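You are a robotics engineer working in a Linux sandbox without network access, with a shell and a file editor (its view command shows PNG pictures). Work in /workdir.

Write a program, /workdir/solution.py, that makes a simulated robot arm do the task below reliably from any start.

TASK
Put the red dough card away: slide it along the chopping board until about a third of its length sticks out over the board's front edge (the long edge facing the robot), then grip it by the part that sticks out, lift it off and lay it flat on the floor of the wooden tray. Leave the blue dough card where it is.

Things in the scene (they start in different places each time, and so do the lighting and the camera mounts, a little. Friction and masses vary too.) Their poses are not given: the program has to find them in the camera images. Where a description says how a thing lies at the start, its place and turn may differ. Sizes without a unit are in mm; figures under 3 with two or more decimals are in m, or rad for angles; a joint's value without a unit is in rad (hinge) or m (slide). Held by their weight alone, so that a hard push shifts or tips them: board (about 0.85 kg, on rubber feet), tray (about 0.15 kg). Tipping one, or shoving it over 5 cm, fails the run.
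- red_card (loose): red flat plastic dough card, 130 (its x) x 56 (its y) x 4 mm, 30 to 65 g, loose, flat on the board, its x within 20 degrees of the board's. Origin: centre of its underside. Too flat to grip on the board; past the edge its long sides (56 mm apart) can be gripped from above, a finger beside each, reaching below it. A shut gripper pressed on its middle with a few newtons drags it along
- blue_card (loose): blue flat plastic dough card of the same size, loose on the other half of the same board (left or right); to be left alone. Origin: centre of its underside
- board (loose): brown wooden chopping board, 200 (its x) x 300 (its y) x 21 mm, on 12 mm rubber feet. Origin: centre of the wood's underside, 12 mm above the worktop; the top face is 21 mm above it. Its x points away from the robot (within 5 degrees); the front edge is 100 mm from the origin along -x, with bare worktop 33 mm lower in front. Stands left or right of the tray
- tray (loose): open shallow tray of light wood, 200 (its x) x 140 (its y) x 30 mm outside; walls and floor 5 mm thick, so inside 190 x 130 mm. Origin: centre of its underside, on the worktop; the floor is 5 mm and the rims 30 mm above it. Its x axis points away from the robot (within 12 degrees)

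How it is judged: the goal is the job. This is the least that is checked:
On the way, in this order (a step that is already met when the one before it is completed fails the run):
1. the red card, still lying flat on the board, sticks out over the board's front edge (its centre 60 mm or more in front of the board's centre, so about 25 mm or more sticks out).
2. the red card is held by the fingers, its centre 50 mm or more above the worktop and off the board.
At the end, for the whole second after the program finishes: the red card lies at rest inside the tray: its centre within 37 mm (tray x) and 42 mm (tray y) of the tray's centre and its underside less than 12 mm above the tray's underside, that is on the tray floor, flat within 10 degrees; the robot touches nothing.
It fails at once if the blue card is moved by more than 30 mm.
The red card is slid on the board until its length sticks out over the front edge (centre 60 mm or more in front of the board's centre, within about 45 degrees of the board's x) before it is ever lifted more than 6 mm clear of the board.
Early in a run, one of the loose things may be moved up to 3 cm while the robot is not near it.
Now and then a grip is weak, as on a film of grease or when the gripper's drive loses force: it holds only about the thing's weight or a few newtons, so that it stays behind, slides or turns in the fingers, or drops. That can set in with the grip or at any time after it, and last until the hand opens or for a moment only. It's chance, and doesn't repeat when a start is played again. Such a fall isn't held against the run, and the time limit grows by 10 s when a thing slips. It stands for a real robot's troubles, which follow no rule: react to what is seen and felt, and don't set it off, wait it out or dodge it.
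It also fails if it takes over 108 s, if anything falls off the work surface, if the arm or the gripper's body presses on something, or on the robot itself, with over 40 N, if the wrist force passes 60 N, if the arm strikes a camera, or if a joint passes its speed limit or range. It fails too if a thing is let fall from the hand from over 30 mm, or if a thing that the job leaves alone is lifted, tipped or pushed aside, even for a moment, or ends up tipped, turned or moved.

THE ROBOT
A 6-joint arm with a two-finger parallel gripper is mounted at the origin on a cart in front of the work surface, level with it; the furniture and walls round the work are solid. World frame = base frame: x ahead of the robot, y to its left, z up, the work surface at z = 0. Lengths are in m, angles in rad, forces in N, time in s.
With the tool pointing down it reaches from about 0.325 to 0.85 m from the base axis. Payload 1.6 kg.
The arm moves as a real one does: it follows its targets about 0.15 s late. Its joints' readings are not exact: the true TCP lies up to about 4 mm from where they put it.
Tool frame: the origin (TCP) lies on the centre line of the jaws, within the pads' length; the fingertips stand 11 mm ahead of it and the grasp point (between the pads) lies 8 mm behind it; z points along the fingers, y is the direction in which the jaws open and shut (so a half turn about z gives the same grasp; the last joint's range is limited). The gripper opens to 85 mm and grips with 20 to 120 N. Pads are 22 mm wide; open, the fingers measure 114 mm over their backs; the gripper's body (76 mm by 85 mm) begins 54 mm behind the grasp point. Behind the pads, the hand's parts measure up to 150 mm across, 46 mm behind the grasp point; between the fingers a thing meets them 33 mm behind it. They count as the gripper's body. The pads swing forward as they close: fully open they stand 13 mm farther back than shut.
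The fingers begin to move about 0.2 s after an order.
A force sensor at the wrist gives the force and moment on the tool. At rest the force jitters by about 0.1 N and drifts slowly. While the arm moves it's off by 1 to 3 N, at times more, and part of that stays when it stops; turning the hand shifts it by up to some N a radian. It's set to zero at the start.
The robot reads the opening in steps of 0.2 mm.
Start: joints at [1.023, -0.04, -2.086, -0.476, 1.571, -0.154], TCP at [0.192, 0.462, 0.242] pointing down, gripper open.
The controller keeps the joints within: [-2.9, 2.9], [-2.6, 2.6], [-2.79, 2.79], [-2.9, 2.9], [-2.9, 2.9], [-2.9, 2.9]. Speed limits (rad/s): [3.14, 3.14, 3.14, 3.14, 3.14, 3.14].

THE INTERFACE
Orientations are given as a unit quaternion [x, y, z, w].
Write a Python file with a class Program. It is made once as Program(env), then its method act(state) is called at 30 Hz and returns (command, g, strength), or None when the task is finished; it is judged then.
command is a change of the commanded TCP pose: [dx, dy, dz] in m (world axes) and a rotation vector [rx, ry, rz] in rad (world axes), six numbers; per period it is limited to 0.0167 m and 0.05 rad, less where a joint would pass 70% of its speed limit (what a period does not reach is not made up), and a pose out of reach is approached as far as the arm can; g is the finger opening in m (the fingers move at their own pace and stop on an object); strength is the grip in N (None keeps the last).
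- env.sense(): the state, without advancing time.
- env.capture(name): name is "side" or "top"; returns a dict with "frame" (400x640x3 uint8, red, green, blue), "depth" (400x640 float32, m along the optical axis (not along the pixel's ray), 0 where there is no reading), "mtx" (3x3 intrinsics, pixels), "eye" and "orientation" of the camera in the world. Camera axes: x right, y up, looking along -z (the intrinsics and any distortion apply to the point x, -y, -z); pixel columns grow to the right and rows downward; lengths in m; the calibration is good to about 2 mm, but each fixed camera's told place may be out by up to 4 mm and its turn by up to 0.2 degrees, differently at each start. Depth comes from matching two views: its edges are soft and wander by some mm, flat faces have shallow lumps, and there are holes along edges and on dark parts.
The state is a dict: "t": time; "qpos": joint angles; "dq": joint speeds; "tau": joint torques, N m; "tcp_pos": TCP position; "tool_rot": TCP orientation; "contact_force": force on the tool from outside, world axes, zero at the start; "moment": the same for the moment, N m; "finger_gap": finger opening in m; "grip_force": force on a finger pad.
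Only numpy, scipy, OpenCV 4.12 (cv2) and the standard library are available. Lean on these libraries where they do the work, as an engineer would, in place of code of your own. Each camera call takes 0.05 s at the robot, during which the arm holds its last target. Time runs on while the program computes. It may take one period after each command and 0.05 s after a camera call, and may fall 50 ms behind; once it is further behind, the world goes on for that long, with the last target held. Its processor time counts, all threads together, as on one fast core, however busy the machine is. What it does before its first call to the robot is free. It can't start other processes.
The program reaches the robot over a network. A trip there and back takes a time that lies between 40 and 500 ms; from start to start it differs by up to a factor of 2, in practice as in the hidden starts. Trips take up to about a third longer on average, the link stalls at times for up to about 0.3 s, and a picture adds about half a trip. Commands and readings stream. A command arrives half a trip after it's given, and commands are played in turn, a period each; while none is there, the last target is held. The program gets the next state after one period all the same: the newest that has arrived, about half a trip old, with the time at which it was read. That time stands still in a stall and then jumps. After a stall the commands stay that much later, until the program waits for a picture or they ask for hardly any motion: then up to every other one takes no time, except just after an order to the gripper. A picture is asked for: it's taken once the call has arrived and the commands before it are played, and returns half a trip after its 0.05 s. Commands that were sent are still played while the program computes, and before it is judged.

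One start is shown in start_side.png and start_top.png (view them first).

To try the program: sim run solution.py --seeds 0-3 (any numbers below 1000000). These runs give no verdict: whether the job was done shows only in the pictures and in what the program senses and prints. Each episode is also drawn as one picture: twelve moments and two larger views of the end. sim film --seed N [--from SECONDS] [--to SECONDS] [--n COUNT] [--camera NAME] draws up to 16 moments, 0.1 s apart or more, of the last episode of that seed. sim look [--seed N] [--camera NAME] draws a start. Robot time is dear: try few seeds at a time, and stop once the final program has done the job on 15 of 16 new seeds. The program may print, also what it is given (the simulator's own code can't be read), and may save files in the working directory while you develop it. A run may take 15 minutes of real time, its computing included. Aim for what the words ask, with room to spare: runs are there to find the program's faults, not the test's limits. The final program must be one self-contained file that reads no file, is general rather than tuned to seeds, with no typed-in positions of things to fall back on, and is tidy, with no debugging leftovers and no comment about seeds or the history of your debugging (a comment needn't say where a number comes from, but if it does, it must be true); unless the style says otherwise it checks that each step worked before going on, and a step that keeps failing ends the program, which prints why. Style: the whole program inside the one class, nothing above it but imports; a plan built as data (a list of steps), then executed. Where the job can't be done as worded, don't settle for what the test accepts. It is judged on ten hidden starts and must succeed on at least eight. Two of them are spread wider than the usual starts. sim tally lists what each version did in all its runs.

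View /workdir/start_side.png

View /workdir/start_top.png

```bash
cd /workdir; ls -la; sim --help; sim run --help; sim film --help; sim look --help; nproc; python3 -c "import cv2,scipy;print(cv2.__version__,scipy.__version__)"
```

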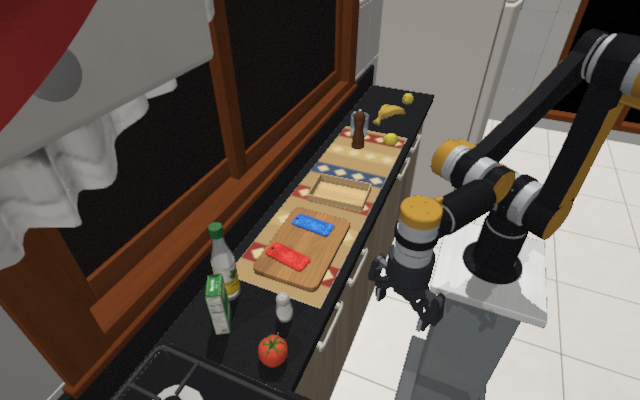

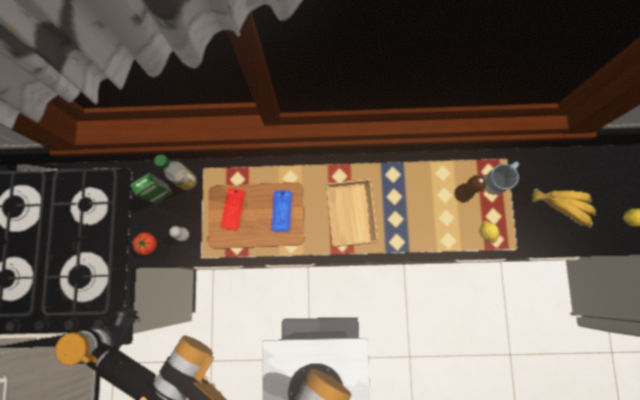

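```text
total 676
drwxr-xr-x  3 agent agent   4096 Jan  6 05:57 .
drwxr-xr-x 23 root  root    4096 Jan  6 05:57 ..
drwxr-xr-x  2 agent agent   4096 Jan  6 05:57 pics
-rw-r--r--  1 agent agent 369827 Jan  1  1970 start_side.png
-rw-r--r--  1 agent agent 307068 Jan  1  1970 start_top.png
usage: sim [-h] {run,look,film,tally} ...

positional arguments:
  {run,look,film,tally}

options:
  -h, --help            show this help message and exit
usage: sim run [-h] [--seeds SEEDS] [--film] program

positional arguments:
  program

options:
  -h, --help     show this help message and exit
  --seeds SEEDS
  --film
usage: sim film [-h] [--seed SEED] [--from START] [--to STOP] [--n N]
                [--camera CAMERA]

options:
  -h, --help       show this help message and exit
  --seed SEED
  --from START
  --to STOP
  --n N
  --camera CAMERA
usage: sim look [-h] [--seed SEED] [--camera CAMERA]

options:
  -h, --help       show this help message and exit
  --seed SEED
  --camera CAMERA
4
4.12.0 1.16.1
```

```bash
cd /workdir; mkdir -p data; cat > probe.py <<'E'
import numpy as np, pickle, time, os
class Program:
    def __init__(s, env):
        s.env=env; s.n=0
    def act(s, st):
        if s.n==0:
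            print(st)
            d={'st':st}
            for i in range(3):
                for c in ('top','side'):
                    d[c+str(i)]=s.env.capture(c)
                    print(c, s.env.sense()['t'])
            k=len(os.listdir('/workdir/data'))
            pickle.dump(d,open(f'/workdir/data/p{k}.pkl','wb'))
            print(k,{c:(d[c]['mtx'],d[c]['eye'],d[c]['orientation'],d[c].keys()) for c in ('top0','side0')})
        s.n+=1
        return None
E
time sim run probe.py --seeds 0-5; ls data pics
```

```text
seed 0: ran (3.86 s, 0.35 s of it while the program computed)
  peaks (forces smoothed over 0.04 s; joint_speed as a share of its limit): {'wrist_N': 0.02, 'joint_speed': 0.0}
  printed:
    {'t': 0.0, 'qpos': array([ 1.02335146, -0.03977718, -2.0863539 , -0.47338853,  1.57057521,
           -0.15381153]), 'dq': array([ 2.21861498e-04, -4.30455719e-04, -2.28898082e-04,  7.60353318e-05,
           -6.01599572e-04, -2.19381211e-04]), 'tau': array([ 1.83220644e-02, -1.99125757e+01,  1.96732175e+01, -4.30925002e+00,
           -6.76920584e-03,  9.03157770e-03]), 'tcp_pos': array([0.19154544, 0.46129197, 0.24179602]), 'tool_rot': array([ 8.31728372e-01,  5.55181477e-01, -1.03810473e-03,  6.04003104e-04]), 'contact_force': array([0., 0., 0.]), 'moment': array([-8.80442627e-05, -1.23881090e-03,  7.49369599e-04]), 'grip_force': 0.0, 'finger_gap': 0.08537700000000001}
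    top 0.6083
    side 0.9917
    top 1.3417
    side 1.7083
    top 2.075
    side 2.45
    3 {'top0': (array([[446.90580511,   0.        , 315.8403906 ],
           [  0.        , 446.90580511, 204.60705963],
           [  0.        ,   0.        ,   1.        ]]), array([ 0.31782693, -0.01165914,  1.38877498]), array([ 0.06315004, -0.06460458, -0.70272288,  0.70570453]), dict_keys(['frame', 'depth', 'mtx', 'eye', 'orientation'])), 'side0': (array([[388.7792044 ,   0.        , 322.84461501],
           [  0.        , 388.7792044 , 198.87252971],
           [  0.        ,   0.        ,   1.        ]]), array([0.15006558, 0.9335709 , 0.86743552]), array([-0.08726636,  0.43214722,  0.88249392, -0.16382261]), dict_keys(['frame', 'depth', 'mtx', 'eye', 'orientation']))}
seed 1: ran (4.1 s, 0.5 s of it while the program computed)
  peaks (forces smoothed over 0.04 s; joint_speed as a share of its limit): {'wrist_N': 0.02, 'joint_speed': 0.0}
  printed:
    {'t': 0.0, 'qpos': array([ 1.02335684, -0.03977225, -2.08636141, -0.47339389,  1.57057673,
           -0.15379728]), 'dq': array([-4.65694626e-04,  5.42233960e-05, -8.22542136e-05,  4.48458252e-04,
            1.31165450e-03,  6.48156722e-04]), 'tau': array([ 2.32187749e-02, -1.99421861e+01,  1.96843935e+01, -4.30589661e+00,
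            1.81833414e-02,  2.10271794e-02]), 'tcp_pos': array([0.19154183, 0.46129177, 0.24179086]), 'tool_rot': array([ 8.31730828e-01,  5.55177790e-01, -1.04163201e-03,  6.04815554e-04]), 'contact_force': array([0., 0., 0.]), 'moment': array([0.01435852, 0.0095718 , 0.00541045]), 'grip_force': 0.0, 'finger_gap': 0.08537700000000001}
    top 0.775
    side 1.1667
    top 1.55
    side 1.9167
    top 2.3083
    side 2.6833
    2 {'top0': (array([[446.90580511,   0.        , 315.8403906 ],
           [  0.        , 446.90580511, 204.60705963],
           [  0.        ,   0.        ,   1.        ]]), array([ 0.32007671, -0.02310471,  1.38587922]), array([-0.0532834 ,  0.0576463 ,  0.71151802, -0.69826921]), dict_keys(['frame', 'depth', 'mtx', 'eye', 'orientation'])), 'side0': (array([[388.7792044 ,   0.        , 322.84461501],
           [  0.        , 388.7792044 , 198.87252971],
           [  0.        ,   0.        ,   1.        ]]), array([0.16759209, 0.9387704 , 0.89039773]), array([-0.07951967,  0.42542587,  0.88753842, -0.15800314]), dict_keys(['frame', 'depth', 'mtx', 'eye', 'orientation']))}
seed 2: ran (4.29 s, 0.28 s of it while the program computed)
  peaks (forces smoothed over 0.04 s; joint_speed as a share of its limit): {'wrist_N': 0.02, 'joint_speed': 0.0}
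  printed:
    {'t': 0.0, 'qpos': array([ 1.02336409, -0.03977206, -2.08635795, -0.47338903,  1.57057087,
           -0.15379296]), 'dq': array([-0.00058968, -0.00056654,  0.00139905,  0.00084857,  0.00082989,
           -0.00095047]), 'tau': array([ 1.84031835e-02, -1.99620905e+01,  1.96723351e+01, -4.30970018e+00,
           -4.72026697e-03, -1.62663833e-02]), 'tcp_pos': array([0.19153967, 0.46129272, 0.24179154]), 'tool_rot': array([ 8.31730012e-01,  5.55179010e-01, -1.04111062e-03,  6.07810957e-04]), 'contact_force': array([0., 0., 0.]), 'moment': array([-0.00022042,  0.00208598,  0.00157302]), 'grip_force': 0.0, 'finger_gap': 0.08537700000000001}
    top 0.575
    side 1.05
    top 1.4917
    side 1.9583
    top 2.4167
    side 2.8583
    0 {'top0': (array([[446.90580511,   0.        , 315.8403906 ],
           [  0.        , 446.90580511, 204.60705963],
           [  0.        ,   0.        ,   1.        ]]), array([ 0.30459535, -0.02967281,  1.41251369]), array([-0.06367196,  0.06025318,  0.71465316, -0.69396419]), dict_keys(['frame', 'depth', 'mtx', 'eye', 'orientation'])), 'side0': (array([[388.7792044 ,   0.        , 322.84461501],
           [  0.        , 388.7792044 , 198.87252971],
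           [  0.        ,   0.        ,   1.        ]]), array([0.17211786, 0.93248565, 0.88513107]), array([-0.09005807,  0.42359421,  0.88616328, -0.16483974]), dict_keys(['frame', 'depth', 'mtx', 'eye', 'orientation']))}
seed 3: ran (3.5 s, 0.3 s of it while the program computed)
  peaks (forces smoothed over 0.04 s; joint_speed as a share of its limit): {'wrist_N': 0.02, 'joint_speed': 0.0}
  printed:
    {'t': 0.0, 'qpos': array([ 1.02335887, -0.03977303, -2.08636333, -0.47338964,  1.57058398,
           -0.15380012]), 'dq': array([-7.53422634e-04,  3.75728951e-04,  8.75591887e-04,  1.04648906e-03,
            3.10176610e-05, -7.16979854e-04]), 'tau': array([-4.96126648e-04, -1.99955320e+01,  1.96672479e+01, -4.28436683e+00,
            5.93533228e-03, -3.23893061e-03]), 'tcp_pos': array([0.19153875, 0.46129158, 0.24178941]), 'tool_rot': array([ 8.31729478e-01,  5.55179807e-01, -1.04559682e-03,  6.02660772e-04]), 'contact_force': array([0., 0., 0.]), 'moment': array([-0.01130367,  0.00177047,  0.00861707]), 'grip_force': 0.0, 'finger_gap': 0.08537700000000001}
    top 0.5167
    side 0.8333
    top 1.15
    side 1.4667
    top 1.7833
    side 2.1167
    1 {'top0': (array([[446.90580511,   0.        , 315.8403906 ],
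           [  0.        , 446.90580511, 204.60705963],
           [  0.        ,   0.        ,   1.        ]]), array([ 0.32007838, -0.03022344,  1.40785252]), array([-0.05954614,  0.05623381,  0.7092598 , -0.70017323]), dict_keys(['frame', 'depth', 'mtx', 'eye', 'orientation'])), 'side0': (array([[388.7792044 ,   0.        , 322.84461501],
           [  0.        , 388.7792044 , 198.87252971],
           [  0.        ,   0.        ,   1.        ]]), array([0.14972422, 0.92913588, 0.88147829]), array([-0.08026258,  0.42343495,  0.88135474, -0.19358354]), dict_keys(['frame', 'depth', 'mtx', 'eye', 'orientation']))}
seed 4: ran (3.46 s)
  peaks (forces smoothed over 0.04 s; joint_speed as a share of its limit): {'wrist_N': 0.02, 'joint_speed': 0.0}
  printed:
    {'t': 0.0, 'qpos': array([ 1.02335811, -0.03977202, -2.08635947, -0.47338532,  1.57057785,
           -0.15380049]), 'dq': array([-3.83993722e-04,  1.14395490e-04,  4.83977915e-04,  4.60312512e-05,
           -2.31466958e-04,  1.71265897e-05]), 'tau': array([ 1.44651884e-02, -1.99796107e+01,  1.96671468e+01, -4.30074552e+00,
           -2.49144873e-02, -1.23574030e-02]), 'tcp_pos': array([0.19154047, 0.4612912 , 0.24178999]), 'tool_rot': array([ 8.31729583e-01,  5.55179648e-01, -1.04497457e-03,  6.05747347e-04]), 'contact_force': array([0., 0., 0.]), 'moment': array([ 0.00200518, -0.00375036,  0.01754984]), 'grip_force': 0.0, 'finger_gap': 0.08537700000000001}
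    top 0.2583
    side 0.6
    top 0.9667
    side 1.3167
    top 1.6917
    side 2.0583
    4 {'top0': (array([[446.90580511,   0.        , 315.8403906 ],
           [  0.        , 446.90580511, 204.60705963],
           [  0.        ,   0.        ,   1.        ]]), array([ 0.32185664, -0.02460761,  1.38335109]), array([-0.0623178 ,  0.06664483,  0.71495843, -0.69318785]), dict_keys(['frame', 'depth', 'mtx', 'eye', 'orientation'])), 'side0': (array([[388.7792044 ,   0.        , 322.84461501],
           [  0.        , 388.7792044 , 198.87252971],
           [  0.        ,   0.        ,   1.        ]]), array([0.15670163, 0.9407294 , 0.890904  ]), array([-0.07975942,  0.43297799,  0.87849641, -0.18550619]), dict_keys(['frame', 'depth', 'mtx', 'eye', 'orientation']))}
seed 5: ran (3.78 s, 0.07 s of it while the program computed)
  peaks (forces smoothed over 0.04 s; joint_speed as a share of its limit): {'wrist_N': 0.02, 'joint_speed': 0.0}
  printed:
    {'t': 0.0, 'qpos': array([ 1.02335927, -0.03977773, -2.08636087, -0.47339785,  1.57057888,
           -0.15380725]), 'dq': array([-5.15748994e-06,  9.28277203e-04,  2.82052442e-04, -3.97575225e-04,
            5.33866613e-04, -2.35013968e-04]), 'tau': array([ 1.66987468e-02, -2.00209965e+01,  1.96445296e+01, -4.29033787e+00,
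           -3.09750364e-02,  1.05120065e-02]), 'tcp_pos': array([0.19154087, 0.46129336, 0.24179464]), 'tool_rot': array([ 8.31727392e-01,  5.55182950e-01, -1.03755518e-03,  6.01734005e-04]), 'contact_force': array([0., 0., 0.]), 'moment': array([-0.0168898 , -0.00594033, -0.00144094]), 'grip_force': 0.0, 'finger_gap': 0.08537700000000001}
    top 0.35
    side 0.7417
    top 1.15
    side 1.5417
    top 1.9417
    side 2.3583
    5 {'top0': (array([[446.90580511,   0.        , 315.8403906 ],
           [  0.        , 446.90580511, 204.60705963],
           [  0.        ,   0.        ,   1.        ]]), array([ 0.29564744, -0.02406071,  1.41277166]), array([-0.06541859,  0.0669757 ,  0.71038983, -0.69755355]), dict_keys(['frame', 'depth', 'mtx', 'eye', 'orientation'])), 'side0': (array([[388.7792044 ,   0.        , 322.84461501],
           [  0.        , 388.7792044 , 198.87252971],
           [  0.        ,   0.        ,   1.        ]]), array([0.17964824, 0.92877246, 0.87516819]), array([-0.08370355,  0.42026438,  0.88984982, -0.15664887]), dict_keys(['frame', 'depth', 'mtx', 'eye', 'orientation']))}
6 run
data:
p0.pkl
p1.pkl
p2.pkl
p3.pkl
p4.pkl
p5.pkl

pics:

real	1m30.604s
user	0m0.032s
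sys	0m0.013s
```

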